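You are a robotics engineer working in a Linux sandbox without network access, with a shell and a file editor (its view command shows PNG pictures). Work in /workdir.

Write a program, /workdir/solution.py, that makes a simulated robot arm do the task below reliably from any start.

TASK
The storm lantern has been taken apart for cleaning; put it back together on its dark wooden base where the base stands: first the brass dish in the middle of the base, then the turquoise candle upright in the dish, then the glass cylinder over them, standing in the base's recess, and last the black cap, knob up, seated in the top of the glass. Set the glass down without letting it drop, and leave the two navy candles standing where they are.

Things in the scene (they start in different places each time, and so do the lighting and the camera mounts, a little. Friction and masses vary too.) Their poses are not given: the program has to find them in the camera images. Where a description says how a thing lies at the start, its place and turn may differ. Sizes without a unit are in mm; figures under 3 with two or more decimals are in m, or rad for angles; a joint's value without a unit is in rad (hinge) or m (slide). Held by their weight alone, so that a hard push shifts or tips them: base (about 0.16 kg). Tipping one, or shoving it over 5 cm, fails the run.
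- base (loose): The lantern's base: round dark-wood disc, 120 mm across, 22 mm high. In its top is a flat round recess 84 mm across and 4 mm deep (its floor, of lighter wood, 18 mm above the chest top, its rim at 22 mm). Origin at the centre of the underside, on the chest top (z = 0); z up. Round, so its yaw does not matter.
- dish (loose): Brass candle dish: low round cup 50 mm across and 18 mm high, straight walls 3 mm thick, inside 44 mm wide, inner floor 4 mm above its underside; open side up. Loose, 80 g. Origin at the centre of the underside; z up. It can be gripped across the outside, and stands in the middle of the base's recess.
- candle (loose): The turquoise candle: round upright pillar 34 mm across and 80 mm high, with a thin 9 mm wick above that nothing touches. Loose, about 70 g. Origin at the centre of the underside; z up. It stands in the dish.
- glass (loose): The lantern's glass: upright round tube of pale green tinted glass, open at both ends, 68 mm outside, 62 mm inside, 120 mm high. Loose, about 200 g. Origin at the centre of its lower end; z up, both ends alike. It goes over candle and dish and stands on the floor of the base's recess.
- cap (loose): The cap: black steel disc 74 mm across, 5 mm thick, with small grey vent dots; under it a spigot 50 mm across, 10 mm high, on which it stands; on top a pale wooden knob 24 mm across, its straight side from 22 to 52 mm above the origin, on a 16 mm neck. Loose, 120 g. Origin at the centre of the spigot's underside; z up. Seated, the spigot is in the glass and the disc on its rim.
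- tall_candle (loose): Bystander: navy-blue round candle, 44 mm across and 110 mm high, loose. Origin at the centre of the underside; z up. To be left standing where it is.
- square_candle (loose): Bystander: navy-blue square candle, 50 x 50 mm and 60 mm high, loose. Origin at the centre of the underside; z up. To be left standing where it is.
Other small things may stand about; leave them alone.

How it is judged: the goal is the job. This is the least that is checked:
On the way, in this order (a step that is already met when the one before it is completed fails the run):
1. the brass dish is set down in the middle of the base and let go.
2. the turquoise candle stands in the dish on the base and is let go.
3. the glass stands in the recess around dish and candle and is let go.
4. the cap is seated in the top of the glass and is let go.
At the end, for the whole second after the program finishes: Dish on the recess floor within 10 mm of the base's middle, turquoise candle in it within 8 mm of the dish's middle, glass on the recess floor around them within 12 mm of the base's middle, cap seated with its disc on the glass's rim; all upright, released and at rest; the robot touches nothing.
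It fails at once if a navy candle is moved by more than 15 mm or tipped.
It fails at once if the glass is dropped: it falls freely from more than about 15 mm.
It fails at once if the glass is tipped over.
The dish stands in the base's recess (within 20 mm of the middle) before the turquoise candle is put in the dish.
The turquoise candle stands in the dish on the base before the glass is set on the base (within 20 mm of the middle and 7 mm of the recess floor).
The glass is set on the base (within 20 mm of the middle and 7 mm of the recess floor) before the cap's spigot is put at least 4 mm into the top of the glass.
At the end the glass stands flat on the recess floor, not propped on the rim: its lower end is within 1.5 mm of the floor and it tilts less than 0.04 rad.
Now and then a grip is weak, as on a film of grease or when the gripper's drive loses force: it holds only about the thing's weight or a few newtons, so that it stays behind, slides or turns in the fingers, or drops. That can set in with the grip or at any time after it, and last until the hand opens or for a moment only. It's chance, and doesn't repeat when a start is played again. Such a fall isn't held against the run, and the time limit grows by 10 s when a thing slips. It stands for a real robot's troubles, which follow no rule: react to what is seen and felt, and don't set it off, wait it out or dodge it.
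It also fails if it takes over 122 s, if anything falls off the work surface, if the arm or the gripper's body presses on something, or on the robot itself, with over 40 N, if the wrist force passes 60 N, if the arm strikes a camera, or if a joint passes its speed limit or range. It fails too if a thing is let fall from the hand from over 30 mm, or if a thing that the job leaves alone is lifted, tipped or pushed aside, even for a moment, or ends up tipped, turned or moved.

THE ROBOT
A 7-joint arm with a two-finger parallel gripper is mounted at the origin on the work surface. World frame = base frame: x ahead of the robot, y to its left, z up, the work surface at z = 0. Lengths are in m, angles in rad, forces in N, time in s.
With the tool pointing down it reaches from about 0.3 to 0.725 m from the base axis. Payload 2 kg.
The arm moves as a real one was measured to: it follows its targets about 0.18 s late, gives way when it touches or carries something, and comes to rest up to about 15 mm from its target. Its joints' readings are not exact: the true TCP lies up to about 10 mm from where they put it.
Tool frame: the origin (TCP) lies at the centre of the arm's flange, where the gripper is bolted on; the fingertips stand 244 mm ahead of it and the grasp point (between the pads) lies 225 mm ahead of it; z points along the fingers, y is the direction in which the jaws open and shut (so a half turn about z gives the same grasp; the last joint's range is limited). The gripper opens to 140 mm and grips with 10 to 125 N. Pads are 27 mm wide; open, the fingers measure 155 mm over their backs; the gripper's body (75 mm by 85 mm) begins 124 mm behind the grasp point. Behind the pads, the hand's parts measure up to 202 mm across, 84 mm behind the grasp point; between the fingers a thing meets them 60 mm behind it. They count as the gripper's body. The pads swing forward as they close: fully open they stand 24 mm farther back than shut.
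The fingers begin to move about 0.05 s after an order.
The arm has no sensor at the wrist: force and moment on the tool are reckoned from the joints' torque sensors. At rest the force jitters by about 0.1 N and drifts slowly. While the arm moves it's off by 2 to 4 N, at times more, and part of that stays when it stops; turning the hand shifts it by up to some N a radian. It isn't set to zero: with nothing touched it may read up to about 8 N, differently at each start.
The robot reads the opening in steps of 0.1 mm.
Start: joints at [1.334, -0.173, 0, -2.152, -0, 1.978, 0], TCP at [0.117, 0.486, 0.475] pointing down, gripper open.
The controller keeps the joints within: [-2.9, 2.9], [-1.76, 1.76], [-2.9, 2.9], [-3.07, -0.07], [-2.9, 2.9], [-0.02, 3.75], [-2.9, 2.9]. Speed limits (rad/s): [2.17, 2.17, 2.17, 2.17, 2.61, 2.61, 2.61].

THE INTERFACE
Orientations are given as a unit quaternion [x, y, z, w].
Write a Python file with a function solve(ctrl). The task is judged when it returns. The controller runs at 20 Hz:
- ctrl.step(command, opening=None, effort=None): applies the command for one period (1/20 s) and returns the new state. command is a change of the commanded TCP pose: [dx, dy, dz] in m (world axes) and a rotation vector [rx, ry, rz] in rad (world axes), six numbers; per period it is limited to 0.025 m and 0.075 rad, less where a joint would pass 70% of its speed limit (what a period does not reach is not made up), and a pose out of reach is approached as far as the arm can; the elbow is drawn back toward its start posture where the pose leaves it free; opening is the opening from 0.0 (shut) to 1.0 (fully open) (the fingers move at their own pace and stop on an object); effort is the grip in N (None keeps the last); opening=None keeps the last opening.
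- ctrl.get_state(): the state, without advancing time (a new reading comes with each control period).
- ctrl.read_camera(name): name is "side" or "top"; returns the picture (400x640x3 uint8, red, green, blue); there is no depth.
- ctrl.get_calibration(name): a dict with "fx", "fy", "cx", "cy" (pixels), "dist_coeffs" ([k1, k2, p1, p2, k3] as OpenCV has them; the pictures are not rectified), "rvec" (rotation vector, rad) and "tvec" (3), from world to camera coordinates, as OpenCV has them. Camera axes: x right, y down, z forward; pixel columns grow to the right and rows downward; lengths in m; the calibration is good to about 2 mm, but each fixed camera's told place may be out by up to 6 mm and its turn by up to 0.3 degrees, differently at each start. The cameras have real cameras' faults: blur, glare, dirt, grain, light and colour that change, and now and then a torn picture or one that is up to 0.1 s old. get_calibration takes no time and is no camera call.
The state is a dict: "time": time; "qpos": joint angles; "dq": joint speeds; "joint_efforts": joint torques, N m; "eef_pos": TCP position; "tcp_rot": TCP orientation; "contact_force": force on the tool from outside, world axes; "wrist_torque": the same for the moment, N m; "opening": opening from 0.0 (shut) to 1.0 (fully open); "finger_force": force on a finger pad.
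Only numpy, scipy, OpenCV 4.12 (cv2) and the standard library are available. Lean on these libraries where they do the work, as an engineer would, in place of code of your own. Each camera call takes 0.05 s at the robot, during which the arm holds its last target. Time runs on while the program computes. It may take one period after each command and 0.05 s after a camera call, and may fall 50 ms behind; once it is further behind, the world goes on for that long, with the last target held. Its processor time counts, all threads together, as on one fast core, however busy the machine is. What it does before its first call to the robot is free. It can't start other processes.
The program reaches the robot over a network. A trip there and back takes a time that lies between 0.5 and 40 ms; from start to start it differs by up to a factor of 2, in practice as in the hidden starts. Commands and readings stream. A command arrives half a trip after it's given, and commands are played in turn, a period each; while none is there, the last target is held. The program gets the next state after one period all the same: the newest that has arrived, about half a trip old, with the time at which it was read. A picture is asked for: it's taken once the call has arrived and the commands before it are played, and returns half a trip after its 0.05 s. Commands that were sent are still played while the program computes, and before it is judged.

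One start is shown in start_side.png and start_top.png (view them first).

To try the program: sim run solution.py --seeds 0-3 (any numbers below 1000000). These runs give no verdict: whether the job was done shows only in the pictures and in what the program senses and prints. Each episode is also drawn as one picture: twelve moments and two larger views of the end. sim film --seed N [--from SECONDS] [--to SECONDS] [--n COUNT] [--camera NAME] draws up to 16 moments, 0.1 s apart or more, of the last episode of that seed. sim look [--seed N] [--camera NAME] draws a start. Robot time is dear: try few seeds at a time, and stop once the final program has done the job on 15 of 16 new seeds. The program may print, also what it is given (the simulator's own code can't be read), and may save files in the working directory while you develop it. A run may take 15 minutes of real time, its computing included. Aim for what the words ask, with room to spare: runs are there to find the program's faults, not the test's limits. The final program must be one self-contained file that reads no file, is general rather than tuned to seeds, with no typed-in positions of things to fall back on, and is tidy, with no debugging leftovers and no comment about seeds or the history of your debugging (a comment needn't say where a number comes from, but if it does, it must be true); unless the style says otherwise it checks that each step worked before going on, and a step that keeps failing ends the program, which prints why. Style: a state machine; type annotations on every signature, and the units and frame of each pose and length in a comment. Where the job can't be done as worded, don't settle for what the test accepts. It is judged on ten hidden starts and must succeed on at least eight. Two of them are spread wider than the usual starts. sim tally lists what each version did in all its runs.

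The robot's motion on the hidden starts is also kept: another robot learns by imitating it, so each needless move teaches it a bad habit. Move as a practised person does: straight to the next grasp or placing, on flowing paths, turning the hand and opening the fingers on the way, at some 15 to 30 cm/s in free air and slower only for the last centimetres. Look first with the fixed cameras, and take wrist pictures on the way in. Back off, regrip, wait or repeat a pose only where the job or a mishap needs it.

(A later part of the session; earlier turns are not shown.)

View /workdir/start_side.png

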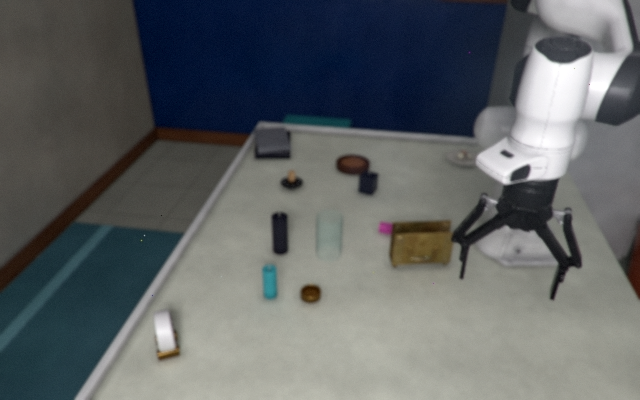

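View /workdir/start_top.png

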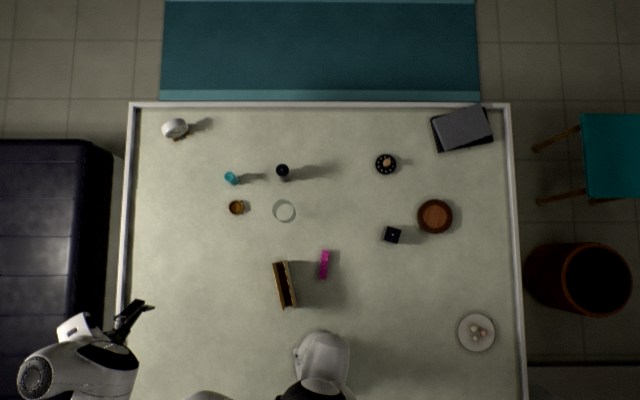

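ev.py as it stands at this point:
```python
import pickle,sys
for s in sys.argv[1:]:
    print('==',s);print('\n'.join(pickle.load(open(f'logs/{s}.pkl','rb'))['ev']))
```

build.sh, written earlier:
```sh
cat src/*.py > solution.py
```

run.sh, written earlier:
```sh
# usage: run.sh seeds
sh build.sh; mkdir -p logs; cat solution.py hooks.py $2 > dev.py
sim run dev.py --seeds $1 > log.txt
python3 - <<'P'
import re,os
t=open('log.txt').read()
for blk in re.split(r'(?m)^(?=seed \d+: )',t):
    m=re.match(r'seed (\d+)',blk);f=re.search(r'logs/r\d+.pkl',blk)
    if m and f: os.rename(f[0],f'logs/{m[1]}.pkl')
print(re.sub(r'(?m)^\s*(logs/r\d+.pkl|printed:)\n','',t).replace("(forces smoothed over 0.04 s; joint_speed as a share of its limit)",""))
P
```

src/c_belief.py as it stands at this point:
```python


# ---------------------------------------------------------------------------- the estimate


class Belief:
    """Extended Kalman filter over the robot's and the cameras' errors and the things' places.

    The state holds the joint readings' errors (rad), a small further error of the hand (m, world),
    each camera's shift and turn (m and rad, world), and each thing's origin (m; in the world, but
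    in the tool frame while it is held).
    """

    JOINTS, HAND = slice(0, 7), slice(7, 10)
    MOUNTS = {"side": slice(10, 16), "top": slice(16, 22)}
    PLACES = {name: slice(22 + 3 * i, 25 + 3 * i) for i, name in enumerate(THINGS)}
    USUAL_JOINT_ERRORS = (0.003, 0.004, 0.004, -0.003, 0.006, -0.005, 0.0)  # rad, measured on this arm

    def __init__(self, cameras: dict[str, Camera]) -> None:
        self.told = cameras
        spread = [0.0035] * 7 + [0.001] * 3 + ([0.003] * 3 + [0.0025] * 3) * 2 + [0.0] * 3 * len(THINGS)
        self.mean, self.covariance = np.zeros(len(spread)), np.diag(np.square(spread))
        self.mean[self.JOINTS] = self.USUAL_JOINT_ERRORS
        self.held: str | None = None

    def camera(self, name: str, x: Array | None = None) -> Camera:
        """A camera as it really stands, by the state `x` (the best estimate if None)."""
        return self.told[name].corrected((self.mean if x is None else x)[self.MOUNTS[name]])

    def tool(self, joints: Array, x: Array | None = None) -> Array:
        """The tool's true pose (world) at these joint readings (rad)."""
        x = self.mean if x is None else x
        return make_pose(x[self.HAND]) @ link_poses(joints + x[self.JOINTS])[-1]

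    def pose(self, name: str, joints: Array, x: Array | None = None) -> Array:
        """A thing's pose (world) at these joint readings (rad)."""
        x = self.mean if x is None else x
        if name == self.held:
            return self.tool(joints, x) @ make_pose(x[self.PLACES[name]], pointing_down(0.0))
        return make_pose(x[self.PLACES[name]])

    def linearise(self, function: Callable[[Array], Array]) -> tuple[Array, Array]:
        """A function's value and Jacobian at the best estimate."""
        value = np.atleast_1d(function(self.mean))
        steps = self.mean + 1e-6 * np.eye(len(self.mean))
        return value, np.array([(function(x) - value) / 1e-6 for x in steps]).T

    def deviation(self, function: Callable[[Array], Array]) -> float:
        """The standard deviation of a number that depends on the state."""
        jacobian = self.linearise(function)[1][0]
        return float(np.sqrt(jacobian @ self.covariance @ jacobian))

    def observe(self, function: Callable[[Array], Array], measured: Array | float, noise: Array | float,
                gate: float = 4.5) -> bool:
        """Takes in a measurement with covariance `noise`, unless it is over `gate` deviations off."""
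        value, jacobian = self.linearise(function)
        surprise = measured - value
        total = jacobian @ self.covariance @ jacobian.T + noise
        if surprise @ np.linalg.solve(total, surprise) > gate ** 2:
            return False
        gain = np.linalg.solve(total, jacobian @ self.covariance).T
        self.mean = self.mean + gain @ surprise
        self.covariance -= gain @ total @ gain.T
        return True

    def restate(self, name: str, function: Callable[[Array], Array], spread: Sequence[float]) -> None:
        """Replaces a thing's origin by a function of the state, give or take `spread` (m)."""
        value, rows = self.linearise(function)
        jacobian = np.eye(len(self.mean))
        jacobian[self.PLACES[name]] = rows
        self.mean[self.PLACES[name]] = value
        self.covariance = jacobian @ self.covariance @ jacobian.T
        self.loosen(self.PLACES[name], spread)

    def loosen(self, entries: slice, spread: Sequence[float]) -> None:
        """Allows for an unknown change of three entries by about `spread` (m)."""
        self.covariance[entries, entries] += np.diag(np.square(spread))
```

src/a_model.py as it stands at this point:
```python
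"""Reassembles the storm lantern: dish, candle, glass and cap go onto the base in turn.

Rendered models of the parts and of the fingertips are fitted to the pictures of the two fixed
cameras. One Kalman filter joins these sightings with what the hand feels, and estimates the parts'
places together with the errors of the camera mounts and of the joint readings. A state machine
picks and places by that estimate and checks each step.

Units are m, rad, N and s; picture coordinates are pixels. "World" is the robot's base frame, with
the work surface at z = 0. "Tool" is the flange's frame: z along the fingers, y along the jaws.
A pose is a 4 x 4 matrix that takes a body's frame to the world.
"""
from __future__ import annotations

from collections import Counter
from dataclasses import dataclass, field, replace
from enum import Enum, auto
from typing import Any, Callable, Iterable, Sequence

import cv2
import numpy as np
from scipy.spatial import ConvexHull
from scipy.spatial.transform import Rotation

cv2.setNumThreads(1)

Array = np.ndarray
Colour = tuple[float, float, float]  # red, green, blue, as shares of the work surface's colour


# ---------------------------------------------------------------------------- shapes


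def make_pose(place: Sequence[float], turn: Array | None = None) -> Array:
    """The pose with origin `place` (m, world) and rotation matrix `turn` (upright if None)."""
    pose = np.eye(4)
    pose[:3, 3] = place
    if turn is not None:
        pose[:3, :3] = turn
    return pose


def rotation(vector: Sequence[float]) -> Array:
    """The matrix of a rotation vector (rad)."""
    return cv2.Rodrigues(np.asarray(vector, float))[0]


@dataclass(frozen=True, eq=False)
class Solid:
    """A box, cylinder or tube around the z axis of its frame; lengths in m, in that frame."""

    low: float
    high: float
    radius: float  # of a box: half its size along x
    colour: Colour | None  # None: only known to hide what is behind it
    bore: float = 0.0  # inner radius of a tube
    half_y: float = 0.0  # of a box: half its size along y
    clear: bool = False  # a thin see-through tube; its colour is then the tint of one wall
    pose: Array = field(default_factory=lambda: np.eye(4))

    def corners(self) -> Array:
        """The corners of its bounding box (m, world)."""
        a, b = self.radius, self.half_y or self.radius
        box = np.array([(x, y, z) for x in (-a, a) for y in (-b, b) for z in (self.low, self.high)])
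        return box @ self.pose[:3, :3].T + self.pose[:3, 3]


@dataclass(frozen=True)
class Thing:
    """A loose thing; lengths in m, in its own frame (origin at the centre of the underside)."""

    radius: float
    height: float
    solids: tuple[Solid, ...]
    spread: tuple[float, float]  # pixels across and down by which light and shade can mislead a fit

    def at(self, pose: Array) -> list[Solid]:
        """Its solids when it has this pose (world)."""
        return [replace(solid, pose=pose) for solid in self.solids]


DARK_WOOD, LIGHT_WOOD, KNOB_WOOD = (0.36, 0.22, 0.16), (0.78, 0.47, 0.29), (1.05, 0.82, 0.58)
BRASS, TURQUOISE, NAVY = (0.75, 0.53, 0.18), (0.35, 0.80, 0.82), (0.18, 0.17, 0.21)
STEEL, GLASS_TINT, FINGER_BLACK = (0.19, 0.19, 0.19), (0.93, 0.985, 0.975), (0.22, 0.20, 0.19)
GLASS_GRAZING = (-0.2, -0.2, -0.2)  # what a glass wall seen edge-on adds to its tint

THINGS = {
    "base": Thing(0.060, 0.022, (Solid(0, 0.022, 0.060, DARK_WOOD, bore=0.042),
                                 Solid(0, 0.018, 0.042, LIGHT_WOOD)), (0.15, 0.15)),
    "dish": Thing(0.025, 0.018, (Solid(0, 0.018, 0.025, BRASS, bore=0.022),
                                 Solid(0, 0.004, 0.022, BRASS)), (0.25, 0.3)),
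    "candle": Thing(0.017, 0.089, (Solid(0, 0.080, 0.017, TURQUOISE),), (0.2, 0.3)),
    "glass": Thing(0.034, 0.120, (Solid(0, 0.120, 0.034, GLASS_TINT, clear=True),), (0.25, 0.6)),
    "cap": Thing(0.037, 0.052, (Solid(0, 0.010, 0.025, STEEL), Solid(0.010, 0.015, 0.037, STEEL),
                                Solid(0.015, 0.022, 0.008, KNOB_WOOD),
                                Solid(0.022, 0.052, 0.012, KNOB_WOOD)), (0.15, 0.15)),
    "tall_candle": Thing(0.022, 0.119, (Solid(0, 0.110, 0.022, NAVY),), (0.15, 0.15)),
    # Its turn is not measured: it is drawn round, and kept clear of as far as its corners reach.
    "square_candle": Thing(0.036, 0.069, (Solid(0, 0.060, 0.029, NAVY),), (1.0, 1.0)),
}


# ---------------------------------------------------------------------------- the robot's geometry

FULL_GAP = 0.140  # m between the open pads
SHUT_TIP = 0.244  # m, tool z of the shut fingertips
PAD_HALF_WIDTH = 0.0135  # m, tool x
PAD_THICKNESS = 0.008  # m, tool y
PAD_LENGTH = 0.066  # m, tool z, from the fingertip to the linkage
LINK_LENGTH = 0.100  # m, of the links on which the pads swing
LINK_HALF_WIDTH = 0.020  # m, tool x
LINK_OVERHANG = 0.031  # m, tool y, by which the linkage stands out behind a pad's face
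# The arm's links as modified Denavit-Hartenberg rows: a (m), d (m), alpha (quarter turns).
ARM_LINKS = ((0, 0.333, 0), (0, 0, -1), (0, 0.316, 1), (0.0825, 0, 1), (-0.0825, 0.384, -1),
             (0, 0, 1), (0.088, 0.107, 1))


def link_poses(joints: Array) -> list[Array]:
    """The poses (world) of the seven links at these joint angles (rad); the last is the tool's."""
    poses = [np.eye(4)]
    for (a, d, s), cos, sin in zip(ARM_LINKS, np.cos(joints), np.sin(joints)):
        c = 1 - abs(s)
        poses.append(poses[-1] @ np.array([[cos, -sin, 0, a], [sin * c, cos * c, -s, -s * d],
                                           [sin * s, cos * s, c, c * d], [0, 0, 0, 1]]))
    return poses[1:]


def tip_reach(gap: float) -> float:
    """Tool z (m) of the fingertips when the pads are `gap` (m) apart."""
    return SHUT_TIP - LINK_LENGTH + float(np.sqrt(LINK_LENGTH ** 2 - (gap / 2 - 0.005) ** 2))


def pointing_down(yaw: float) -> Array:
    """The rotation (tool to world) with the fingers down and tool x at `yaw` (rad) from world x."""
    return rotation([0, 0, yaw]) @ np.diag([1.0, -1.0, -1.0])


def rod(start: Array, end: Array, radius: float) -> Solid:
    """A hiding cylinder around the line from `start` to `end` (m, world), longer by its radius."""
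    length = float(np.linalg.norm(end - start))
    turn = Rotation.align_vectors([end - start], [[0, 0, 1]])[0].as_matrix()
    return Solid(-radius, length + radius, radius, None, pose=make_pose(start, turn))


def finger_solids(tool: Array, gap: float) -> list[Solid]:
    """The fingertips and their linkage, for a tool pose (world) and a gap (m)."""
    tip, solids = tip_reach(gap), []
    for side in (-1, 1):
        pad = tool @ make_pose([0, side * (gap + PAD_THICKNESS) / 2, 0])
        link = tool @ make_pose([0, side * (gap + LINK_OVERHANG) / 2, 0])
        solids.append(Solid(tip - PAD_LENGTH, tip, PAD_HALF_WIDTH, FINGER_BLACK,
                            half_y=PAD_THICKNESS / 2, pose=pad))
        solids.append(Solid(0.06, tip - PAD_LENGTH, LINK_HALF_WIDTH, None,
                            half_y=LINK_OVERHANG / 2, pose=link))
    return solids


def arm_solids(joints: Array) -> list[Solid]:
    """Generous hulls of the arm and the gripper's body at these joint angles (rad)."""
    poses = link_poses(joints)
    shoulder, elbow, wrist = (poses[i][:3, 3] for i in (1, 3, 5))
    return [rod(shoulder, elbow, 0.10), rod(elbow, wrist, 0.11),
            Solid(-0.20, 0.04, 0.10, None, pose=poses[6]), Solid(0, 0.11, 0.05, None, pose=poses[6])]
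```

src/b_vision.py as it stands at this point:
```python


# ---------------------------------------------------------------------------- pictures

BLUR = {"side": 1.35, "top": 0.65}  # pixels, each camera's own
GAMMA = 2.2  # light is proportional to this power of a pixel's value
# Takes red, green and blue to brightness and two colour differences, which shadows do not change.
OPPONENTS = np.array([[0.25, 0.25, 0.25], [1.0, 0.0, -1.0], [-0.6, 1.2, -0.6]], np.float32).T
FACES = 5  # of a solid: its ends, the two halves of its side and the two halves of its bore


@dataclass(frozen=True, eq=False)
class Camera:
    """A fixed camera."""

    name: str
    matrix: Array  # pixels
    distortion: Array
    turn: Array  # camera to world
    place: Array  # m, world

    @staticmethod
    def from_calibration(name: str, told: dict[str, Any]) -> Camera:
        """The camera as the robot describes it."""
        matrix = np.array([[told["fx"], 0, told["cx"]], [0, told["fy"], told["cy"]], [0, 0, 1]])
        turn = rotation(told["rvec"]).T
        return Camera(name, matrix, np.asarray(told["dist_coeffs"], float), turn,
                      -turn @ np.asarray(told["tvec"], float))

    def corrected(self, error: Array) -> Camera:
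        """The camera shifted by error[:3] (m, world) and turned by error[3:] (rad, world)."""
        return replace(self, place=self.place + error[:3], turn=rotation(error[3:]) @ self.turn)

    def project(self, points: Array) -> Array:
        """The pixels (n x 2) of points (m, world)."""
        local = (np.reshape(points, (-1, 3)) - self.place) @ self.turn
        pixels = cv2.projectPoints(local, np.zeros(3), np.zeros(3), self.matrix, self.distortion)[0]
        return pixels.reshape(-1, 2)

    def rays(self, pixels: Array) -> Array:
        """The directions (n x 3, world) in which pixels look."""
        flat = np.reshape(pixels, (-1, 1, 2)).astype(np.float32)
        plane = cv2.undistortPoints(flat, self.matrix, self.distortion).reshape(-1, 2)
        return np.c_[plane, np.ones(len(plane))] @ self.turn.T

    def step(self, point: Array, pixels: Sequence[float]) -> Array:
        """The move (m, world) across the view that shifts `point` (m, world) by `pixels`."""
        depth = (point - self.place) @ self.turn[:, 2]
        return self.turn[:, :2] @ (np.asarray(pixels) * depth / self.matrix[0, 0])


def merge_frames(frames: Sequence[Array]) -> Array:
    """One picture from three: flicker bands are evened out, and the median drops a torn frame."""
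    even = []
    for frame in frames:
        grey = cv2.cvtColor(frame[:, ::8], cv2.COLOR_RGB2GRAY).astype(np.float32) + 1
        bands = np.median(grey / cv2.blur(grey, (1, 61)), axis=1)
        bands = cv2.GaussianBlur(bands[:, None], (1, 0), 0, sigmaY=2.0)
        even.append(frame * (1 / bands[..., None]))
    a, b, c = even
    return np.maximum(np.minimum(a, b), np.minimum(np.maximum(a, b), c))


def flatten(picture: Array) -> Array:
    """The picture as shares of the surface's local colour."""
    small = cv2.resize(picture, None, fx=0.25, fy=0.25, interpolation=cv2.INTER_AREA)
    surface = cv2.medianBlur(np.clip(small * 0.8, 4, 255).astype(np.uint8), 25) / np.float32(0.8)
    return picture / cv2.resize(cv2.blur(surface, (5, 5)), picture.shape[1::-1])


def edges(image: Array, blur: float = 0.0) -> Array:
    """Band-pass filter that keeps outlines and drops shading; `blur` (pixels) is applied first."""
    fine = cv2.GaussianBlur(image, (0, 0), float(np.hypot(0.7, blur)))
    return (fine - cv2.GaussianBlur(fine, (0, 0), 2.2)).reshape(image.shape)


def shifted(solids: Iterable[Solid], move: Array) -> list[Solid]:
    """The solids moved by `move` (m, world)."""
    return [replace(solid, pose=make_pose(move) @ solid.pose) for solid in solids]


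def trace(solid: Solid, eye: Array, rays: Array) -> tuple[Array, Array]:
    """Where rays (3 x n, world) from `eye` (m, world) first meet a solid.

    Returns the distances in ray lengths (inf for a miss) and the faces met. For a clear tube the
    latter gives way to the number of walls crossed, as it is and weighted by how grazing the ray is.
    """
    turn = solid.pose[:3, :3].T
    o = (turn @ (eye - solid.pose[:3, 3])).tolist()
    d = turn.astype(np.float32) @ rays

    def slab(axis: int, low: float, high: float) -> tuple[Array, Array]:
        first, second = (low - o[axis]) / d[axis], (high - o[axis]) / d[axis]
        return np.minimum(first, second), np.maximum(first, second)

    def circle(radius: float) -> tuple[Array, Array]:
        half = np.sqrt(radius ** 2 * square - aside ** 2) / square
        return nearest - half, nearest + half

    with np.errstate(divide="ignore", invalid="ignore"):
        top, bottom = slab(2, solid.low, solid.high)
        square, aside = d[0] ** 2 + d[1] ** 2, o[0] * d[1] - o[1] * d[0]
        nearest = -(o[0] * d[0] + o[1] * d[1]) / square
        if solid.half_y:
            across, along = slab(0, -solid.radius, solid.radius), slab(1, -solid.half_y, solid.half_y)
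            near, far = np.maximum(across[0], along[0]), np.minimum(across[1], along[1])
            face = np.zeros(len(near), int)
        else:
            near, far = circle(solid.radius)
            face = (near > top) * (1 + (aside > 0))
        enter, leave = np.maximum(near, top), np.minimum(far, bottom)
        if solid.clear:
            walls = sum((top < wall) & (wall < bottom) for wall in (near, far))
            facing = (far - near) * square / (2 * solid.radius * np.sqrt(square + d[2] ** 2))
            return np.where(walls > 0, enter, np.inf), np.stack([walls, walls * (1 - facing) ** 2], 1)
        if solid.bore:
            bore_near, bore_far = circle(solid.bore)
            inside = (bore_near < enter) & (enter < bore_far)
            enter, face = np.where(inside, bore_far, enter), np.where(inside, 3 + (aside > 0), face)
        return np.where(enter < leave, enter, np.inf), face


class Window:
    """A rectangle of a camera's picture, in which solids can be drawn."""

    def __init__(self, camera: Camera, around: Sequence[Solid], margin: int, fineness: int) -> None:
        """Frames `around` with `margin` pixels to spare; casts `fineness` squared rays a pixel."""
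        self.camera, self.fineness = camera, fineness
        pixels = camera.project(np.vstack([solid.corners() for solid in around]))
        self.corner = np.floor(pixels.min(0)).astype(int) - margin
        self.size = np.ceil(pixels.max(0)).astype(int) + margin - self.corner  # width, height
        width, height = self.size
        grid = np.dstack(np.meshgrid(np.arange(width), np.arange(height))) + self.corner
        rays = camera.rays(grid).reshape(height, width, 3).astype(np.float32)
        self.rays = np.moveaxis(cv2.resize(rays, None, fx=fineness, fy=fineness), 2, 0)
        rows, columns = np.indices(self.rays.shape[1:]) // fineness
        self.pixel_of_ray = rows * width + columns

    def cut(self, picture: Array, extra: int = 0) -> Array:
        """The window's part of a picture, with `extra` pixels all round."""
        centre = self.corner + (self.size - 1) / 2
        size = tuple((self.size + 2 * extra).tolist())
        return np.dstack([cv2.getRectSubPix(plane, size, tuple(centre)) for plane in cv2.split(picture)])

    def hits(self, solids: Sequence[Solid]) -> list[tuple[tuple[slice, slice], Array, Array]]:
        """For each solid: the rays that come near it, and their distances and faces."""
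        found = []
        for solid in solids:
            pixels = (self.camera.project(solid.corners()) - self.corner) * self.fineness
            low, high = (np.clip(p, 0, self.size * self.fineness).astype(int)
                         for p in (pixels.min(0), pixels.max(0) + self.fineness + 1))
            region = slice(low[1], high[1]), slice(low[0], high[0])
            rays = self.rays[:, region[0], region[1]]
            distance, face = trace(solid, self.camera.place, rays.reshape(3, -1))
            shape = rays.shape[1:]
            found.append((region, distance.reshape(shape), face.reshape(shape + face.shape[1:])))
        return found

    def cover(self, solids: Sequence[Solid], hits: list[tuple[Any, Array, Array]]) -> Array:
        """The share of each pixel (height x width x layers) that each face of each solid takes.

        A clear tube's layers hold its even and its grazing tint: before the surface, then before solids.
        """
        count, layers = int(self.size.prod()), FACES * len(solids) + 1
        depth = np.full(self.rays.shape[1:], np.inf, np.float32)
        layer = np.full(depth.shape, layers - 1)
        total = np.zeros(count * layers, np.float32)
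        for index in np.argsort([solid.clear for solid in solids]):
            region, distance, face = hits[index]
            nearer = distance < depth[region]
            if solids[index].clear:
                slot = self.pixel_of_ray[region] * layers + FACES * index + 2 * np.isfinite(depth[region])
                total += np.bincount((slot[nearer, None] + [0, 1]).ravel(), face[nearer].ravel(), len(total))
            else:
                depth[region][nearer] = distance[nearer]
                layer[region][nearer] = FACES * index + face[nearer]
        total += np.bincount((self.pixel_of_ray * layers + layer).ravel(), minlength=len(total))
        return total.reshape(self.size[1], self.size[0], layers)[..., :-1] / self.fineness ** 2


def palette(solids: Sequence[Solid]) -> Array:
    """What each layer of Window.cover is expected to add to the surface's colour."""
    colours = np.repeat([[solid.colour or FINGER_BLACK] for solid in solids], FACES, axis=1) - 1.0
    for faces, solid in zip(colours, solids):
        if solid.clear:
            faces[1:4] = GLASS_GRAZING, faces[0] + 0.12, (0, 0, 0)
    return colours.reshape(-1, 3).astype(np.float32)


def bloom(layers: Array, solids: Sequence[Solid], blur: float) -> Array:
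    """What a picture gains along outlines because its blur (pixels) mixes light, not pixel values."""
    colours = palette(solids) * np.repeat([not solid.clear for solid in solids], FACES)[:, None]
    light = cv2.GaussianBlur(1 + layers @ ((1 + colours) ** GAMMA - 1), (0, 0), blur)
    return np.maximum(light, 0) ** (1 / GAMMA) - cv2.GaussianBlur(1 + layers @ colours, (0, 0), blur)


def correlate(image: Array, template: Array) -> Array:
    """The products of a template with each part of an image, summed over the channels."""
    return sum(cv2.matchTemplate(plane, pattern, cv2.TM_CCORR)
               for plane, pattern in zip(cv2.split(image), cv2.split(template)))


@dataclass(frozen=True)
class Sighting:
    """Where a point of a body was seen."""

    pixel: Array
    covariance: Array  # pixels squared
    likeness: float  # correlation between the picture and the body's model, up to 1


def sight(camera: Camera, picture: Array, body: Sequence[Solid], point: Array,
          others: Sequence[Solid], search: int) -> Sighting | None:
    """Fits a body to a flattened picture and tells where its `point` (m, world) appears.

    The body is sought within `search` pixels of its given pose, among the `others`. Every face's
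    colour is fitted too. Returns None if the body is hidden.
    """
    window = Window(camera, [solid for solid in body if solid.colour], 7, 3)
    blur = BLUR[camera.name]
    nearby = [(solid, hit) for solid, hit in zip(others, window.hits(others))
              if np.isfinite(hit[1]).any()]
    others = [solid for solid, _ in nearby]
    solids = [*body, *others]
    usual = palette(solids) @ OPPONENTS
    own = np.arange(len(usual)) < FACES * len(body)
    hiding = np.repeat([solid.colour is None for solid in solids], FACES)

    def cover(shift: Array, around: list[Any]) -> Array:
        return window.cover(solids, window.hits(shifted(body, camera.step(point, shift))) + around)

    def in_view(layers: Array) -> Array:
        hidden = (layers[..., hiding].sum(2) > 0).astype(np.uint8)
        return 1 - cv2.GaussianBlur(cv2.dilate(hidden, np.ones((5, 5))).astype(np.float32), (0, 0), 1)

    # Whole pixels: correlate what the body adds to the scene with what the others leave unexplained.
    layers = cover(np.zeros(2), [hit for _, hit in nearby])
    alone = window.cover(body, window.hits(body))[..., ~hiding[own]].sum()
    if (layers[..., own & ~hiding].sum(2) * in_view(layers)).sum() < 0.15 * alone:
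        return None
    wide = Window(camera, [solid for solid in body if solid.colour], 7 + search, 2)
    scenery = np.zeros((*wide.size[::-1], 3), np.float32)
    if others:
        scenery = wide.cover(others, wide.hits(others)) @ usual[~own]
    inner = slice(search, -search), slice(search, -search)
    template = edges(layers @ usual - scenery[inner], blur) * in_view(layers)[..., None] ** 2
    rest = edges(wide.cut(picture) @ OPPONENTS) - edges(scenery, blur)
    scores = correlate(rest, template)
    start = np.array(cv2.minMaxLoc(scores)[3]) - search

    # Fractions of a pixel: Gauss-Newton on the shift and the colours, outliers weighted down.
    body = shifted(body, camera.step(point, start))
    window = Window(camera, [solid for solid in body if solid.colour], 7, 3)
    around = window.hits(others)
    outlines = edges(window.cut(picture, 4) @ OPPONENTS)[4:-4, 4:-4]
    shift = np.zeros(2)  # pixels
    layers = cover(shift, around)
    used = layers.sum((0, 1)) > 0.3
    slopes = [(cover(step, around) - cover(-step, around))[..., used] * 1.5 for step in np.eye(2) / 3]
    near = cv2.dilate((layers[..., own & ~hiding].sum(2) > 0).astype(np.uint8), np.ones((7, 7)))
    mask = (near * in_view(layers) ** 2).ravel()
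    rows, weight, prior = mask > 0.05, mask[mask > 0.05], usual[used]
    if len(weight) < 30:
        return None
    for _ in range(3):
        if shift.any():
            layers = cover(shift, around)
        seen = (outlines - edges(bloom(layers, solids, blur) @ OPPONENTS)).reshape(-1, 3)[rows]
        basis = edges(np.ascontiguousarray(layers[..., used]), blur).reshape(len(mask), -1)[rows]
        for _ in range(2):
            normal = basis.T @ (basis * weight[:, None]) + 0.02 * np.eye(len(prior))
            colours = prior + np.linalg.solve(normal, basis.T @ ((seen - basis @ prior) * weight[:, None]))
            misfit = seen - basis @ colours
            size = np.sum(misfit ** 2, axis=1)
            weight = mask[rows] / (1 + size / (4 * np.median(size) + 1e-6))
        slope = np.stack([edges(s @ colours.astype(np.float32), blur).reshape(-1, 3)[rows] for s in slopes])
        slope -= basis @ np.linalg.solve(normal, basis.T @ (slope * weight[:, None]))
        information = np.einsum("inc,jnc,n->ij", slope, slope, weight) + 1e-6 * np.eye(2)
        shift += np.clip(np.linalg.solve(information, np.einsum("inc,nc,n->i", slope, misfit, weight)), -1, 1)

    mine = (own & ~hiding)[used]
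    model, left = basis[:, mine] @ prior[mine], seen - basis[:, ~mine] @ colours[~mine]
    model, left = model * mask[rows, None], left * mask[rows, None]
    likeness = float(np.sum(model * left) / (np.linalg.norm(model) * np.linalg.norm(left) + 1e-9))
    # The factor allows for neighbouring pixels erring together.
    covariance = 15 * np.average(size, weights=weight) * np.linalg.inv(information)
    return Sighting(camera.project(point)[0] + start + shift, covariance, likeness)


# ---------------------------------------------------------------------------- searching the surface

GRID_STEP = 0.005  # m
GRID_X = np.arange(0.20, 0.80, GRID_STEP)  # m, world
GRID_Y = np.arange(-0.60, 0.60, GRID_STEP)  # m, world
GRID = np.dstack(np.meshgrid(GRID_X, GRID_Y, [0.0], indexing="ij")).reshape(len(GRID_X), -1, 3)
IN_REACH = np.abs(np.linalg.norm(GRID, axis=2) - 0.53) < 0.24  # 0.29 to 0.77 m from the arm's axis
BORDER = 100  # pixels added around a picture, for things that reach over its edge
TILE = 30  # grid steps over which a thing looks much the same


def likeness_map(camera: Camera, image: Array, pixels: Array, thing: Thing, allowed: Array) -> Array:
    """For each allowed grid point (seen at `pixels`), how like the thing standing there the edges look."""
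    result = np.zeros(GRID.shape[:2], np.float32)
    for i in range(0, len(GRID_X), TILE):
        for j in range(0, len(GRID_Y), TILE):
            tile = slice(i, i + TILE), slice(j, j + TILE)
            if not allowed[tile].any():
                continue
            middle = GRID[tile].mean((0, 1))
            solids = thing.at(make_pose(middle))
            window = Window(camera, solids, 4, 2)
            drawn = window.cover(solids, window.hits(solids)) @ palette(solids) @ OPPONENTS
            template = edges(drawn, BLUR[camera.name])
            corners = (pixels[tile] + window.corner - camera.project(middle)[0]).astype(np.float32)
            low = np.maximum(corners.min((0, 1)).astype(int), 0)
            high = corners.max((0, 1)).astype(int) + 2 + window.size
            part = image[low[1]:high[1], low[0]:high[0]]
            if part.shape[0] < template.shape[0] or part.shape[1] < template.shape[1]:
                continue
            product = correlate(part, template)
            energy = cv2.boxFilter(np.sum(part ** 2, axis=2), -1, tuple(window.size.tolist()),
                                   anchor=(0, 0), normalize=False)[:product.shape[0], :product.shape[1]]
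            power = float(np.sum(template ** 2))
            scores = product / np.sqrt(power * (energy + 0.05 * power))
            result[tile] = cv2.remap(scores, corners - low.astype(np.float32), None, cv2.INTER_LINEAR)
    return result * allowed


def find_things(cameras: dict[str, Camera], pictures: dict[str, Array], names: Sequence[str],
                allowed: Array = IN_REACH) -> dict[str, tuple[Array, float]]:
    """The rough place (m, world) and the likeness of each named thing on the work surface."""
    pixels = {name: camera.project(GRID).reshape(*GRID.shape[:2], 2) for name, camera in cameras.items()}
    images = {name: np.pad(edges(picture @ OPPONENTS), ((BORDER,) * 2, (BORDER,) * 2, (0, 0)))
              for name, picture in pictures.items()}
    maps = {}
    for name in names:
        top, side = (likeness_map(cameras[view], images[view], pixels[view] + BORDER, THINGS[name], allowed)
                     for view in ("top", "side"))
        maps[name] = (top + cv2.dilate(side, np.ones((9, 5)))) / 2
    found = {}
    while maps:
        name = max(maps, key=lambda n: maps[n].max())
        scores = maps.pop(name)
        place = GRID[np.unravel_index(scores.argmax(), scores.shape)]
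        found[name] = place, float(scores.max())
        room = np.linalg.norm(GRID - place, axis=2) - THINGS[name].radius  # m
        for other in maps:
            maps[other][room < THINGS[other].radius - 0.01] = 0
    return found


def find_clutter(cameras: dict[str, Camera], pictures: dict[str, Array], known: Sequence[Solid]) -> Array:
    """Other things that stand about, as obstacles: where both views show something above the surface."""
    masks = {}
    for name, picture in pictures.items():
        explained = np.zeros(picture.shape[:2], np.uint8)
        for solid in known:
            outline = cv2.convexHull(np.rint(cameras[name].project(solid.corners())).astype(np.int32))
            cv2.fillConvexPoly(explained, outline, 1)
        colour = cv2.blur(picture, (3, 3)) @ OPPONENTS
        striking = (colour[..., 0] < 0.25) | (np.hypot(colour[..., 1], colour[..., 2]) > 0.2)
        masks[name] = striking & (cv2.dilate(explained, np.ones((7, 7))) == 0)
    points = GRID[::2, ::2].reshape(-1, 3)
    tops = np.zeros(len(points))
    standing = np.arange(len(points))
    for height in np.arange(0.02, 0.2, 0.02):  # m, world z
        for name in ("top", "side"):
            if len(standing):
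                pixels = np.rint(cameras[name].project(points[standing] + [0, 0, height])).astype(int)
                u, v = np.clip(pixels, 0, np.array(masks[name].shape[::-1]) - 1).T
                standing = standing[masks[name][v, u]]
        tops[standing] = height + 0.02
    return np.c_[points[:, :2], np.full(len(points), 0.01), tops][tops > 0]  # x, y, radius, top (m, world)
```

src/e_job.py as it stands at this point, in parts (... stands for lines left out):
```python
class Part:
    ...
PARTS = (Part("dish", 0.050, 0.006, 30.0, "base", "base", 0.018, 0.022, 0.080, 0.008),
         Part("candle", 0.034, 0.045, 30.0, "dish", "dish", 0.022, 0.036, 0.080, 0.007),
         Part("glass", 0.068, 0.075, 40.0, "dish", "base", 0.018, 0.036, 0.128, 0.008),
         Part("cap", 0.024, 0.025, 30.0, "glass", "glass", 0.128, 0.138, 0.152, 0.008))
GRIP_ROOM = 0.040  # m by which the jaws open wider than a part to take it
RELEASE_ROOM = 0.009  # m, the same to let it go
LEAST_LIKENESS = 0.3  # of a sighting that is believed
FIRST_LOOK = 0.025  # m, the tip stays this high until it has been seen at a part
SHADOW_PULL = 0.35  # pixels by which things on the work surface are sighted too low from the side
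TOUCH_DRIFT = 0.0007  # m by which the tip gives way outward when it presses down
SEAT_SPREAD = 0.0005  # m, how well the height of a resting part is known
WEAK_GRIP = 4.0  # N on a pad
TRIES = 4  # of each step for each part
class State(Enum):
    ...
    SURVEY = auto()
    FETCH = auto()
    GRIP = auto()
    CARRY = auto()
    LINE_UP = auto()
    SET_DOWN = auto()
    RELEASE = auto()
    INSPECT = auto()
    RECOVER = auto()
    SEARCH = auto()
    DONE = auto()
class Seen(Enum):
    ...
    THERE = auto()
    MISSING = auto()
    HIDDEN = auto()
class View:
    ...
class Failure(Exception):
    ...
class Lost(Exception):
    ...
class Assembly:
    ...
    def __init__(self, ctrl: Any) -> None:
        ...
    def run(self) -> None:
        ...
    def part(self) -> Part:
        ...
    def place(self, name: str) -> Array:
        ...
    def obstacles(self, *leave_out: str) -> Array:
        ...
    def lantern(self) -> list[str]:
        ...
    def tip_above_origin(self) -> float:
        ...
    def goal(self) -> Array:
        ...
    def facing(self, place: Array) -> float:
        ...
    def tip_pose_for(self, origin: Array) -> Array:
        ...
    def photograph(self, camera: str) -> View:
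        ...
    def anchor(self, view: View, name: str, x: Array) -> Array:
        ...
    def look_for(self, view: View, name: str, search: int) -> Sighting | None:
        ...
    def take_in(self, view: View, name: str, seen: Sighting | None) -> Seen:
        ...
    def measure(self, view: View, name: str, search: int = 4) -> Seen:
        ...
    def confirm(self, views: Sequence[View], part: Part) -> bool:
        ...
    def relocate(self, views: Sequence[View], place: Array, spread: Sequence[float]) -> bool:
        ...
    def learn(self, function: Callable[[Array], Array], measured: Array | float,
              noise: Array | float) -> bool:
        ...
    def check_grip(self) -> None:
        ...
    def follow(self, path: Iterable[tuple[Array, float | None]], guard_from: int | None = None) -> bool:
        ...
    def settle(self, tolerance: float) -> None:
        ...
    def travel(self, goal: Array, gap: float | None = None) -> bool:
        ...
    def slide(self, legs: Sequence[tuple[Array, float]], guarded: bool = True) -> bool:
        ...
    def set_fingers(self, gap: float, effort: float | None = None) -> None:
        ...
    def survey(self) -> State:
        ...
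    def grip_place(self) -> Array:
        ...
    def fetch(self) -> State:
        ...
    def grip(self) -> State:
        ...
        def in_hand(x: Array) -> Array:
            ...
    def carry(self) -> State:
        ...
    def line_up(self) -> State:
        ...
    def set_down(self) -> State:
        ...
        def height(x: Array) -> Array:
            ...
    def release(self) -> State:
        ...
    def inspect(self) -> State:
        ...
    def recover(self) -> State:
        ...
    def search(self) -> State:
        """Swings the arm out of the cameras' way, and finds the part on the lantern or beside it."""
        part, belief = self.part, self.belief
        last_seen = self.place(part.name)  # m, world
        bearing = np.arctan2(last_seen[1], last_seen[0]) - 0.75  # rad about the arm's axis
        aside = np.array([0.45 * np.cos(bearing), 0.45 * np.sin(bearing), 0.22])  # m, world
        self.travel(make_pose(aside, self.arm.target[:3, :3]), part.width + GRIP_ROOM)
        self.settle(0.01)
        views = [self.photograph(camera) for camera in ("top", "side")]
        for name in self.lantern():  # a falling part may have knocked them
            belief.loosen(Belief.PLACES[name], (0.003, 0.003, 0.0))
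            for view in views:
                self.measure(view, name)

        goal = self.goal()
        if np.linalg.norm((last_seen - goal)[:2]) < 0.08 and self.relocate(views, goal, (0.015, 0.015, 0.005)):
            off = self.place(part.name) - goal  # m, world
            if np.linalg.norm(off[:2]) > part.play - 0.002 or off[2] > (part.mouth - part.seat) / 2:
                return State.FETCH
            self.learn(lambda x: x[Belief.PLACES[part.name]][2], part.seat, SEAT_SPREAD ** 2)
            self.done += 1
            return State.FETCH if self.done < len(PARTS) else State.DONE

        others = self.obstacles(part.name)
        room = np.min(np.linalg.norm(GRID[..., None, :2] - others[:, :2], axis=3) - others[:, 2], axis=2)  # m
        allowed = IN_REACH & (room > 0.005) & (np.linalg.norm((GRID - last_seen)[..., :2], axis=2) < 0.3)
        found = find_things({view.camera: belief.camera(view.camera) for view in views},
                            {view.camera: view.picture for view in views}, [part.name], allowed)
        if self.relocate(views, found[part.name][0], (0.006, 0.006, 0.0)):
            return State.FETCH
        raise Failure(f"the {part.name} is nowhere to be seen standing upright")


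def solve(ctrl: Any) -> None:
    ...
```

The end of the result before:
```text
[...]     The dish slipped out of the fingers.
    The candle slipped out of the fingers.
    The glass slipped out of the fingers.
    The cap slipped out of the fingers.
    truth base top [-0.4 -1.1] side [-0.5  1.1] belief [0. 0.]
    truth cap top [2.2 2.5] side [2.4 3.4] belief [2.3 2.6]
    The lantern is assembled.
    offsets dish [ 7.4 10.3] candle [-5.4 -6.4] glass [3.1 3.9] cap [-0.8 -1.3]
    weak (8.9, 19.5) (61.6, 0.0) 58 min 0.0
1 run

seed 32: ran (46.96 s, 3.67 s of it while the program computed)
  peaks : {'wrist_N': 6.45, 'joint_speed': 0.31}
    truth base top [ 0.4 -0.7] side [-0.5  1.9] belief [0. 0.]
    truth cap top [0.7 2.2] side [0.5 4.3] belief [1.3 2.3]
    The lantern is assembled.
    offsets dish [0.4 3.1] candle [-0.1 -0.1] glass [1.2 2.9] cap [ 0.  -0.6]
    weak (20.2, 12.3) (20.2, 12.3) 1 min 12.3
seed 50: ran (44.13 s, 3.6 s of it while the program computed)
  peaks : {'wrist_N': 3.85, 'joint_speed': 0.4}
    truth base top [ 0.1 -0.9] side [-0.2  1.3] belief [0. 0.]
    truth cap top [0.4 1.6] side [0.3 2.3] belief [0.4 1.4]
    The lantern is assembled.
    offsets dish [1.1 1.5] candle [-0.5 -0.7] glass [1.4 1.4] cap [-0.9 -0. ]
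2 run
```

```bash
cd /workdir; python3 ev.py 43 | grep -A16 'SEARCH cap' | cut -c1-110; python3 - <<'E'
def edit(p,*prs):
    s=open(p).read()
    for a,b in prs:
        assert a in s,(p,a); s=s.replace(a,b)
    open(p,'w').write(s)
edit('src/c_belief.py',("        self.covariance[entries, entries] += np.diag(np.square(spread))\n",'''        self.covariance[entries, entries] += np.diag(np.square(spread))

    def knock(self, names: Sequence[str], spread: Sequence[float]) -> None:
        """Allows for things having been shifted together by about `spread` (m, world)."""
        for first, second in product(names, repeat=2):
            self.covariance[self.PLACES[first], self.PLACES[second]] += np.diag(np.square(spread))
'''))
edit('src/a_model.py',("from typing","from itertools import product\nfrom typing"))
edit('src/b_vision.py',("product = correlate","match = correlate"),("product.shape","match.shape"),("scores = product /","scores = match /"))
edit('src/e_job.py',('''        for name in self.lantern():  # a falling part may have knocked them
            belief.loosen(Belief.PLACES[name], (0.003, 0.003, 0.0))
            for view in views:
                self.measure(view, name)
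''','''        belief.knock(self.lantern(), (0.004, 0.004, 0.0))  # the part may have fallen on them
        belief.knock([part.guide], (0.001, 0.001, 0.0))
        for view, name in product(views, dict.fromkeys(["base", part.guide])):
            self.measure(view, name)
'''))
E
sh build.sh; sed -i 's/^FAULTS=.*/FAULTS=[dict(candle=0.8,cap=0.9)]/' inject.py; echo 0 > fault.txt; sh run.sh 23 inject.py | grep -v drawn; python3 ev.py 23 | grep -A7 'SEARCH' | cut -c1-110
```

```text
 62.0 SEARCH cap tip [ 444.8 -152.2  153.1] err [-1.   3.6 -3.5] yaw 13 gap 64.0 ff 0
 65.1     top base THERE d=-0.04,-0.02 sd=0.21,0.17 like=0.77
 65.1     side base THERE d=0.07,0.26 sd=0.09,0.09 like=0.89
 65.2     top dish THERE d=-3.86,-1.38 sd=0.57,0.44 like=0.84
 65.2     side dish THERE d=-0.93,-1.63 sd=0.33,0.33 like=0.87
 65.2     top candle THERE d=0.04,-0.03 sd=0.16,0.13 like=0.51
 65.2     side candle THERE d=0.06,-0.28 sd=0.15,0.31 like=0.67
 65.2     top glass THERE d=-0.03,0.04 sd=0.47,0.41 like=0.43
 65.3     side glass THERE d=-0.03,-0.04 sd=0.13,0.51 like=0.50
 65.6     top cap THERE d=-0.59,-0.17 sd=0.20,0.17 like=0.82
 65.7     side cap THERE d=0.14,0.19 sd=0.14,0.15 like=0.92
 65.7 FETCH cap tip [ 166.5 -419.6  221. ] err [ 2.   2.5 -3.2] yaw 13 gap 64.0 ff 0
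 68.8     side fingers THERE d=0.27,-1.65 sd=0.29,2.96 like=0.97
 68.8     top glass THERE d=0.03,0.02 sd=0.48,0.41 like=0.44
 68.9     side glass THERE d=-0.05,-0.26 sd=0.13,0.53 like=0.49
 68.9 GRIP cap tip [ 431.2 -243.4   25.9] err [-1.2  3.8 -3.3] yaw 5 gap 64.0 ff 0
 69.3 CARRY cap tip [ 431.1 -243.6   26.7] err [-1.2  3.8 -3.3] yaw 5 gap 22.2 ff 30 inhand [ -0.8  -0.  270.6
seed 23: ran (66.49 s, 2.25 s of it while the program computed)
  peaks : {'wrist_N': 8.59, 'joint_speed': 0.44}
    faults {'candle': 0.8, 'cap': 0.9}
    The candle slipped out of the fingers.
    The candle stopped 14 mm above its seat.
    The candle stopped 13 mm above its seat.
    The candle stopped 9 mm above its seat.
    The cap slipped out of the fingers.
    The lantern is assembled.
    offsets dish [-0.4 -2.3] candle [-0.   0.5] glass [ 0.9 -2. ] cap [ 0.8 -0.4]
    weak (8.1, 19.7) (51.8, 0.0) 94 min 0.0
1 run

 52.2 SEARCH cap tip [ 476.2 -144.9  155.9] err [ 0.7  3.8 -2.6] yaw 4 gap 64.0 ff 0
 54.9     top base THERE d=0.07,0.03 sd=0.17,0.14 like=0.81
 54.9     top glass THERE d=0.54,-0.11 sd=0.48,0.25 like=0.50
 54.9     side base THERE d=-0.15,0.26 sd=0.08,0.08 like=0.94
 54.9     side glass MISSING d=-0.30,3.72 sd=0.39,1.34 like=0.30
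 55.3     top cap THERE d=0.07,-0.02 sd=0.24,0.23 like=0.73
 55.3     side cap THERE d=0.26,0.41 sd=0.16,0.16 like=0.87
 55.3 FETCH cap tip [ 266.3 -363.7  221.6] err [ 3.9  2.4 -2.3] yaw 4 gap 64.0 ff 0
```

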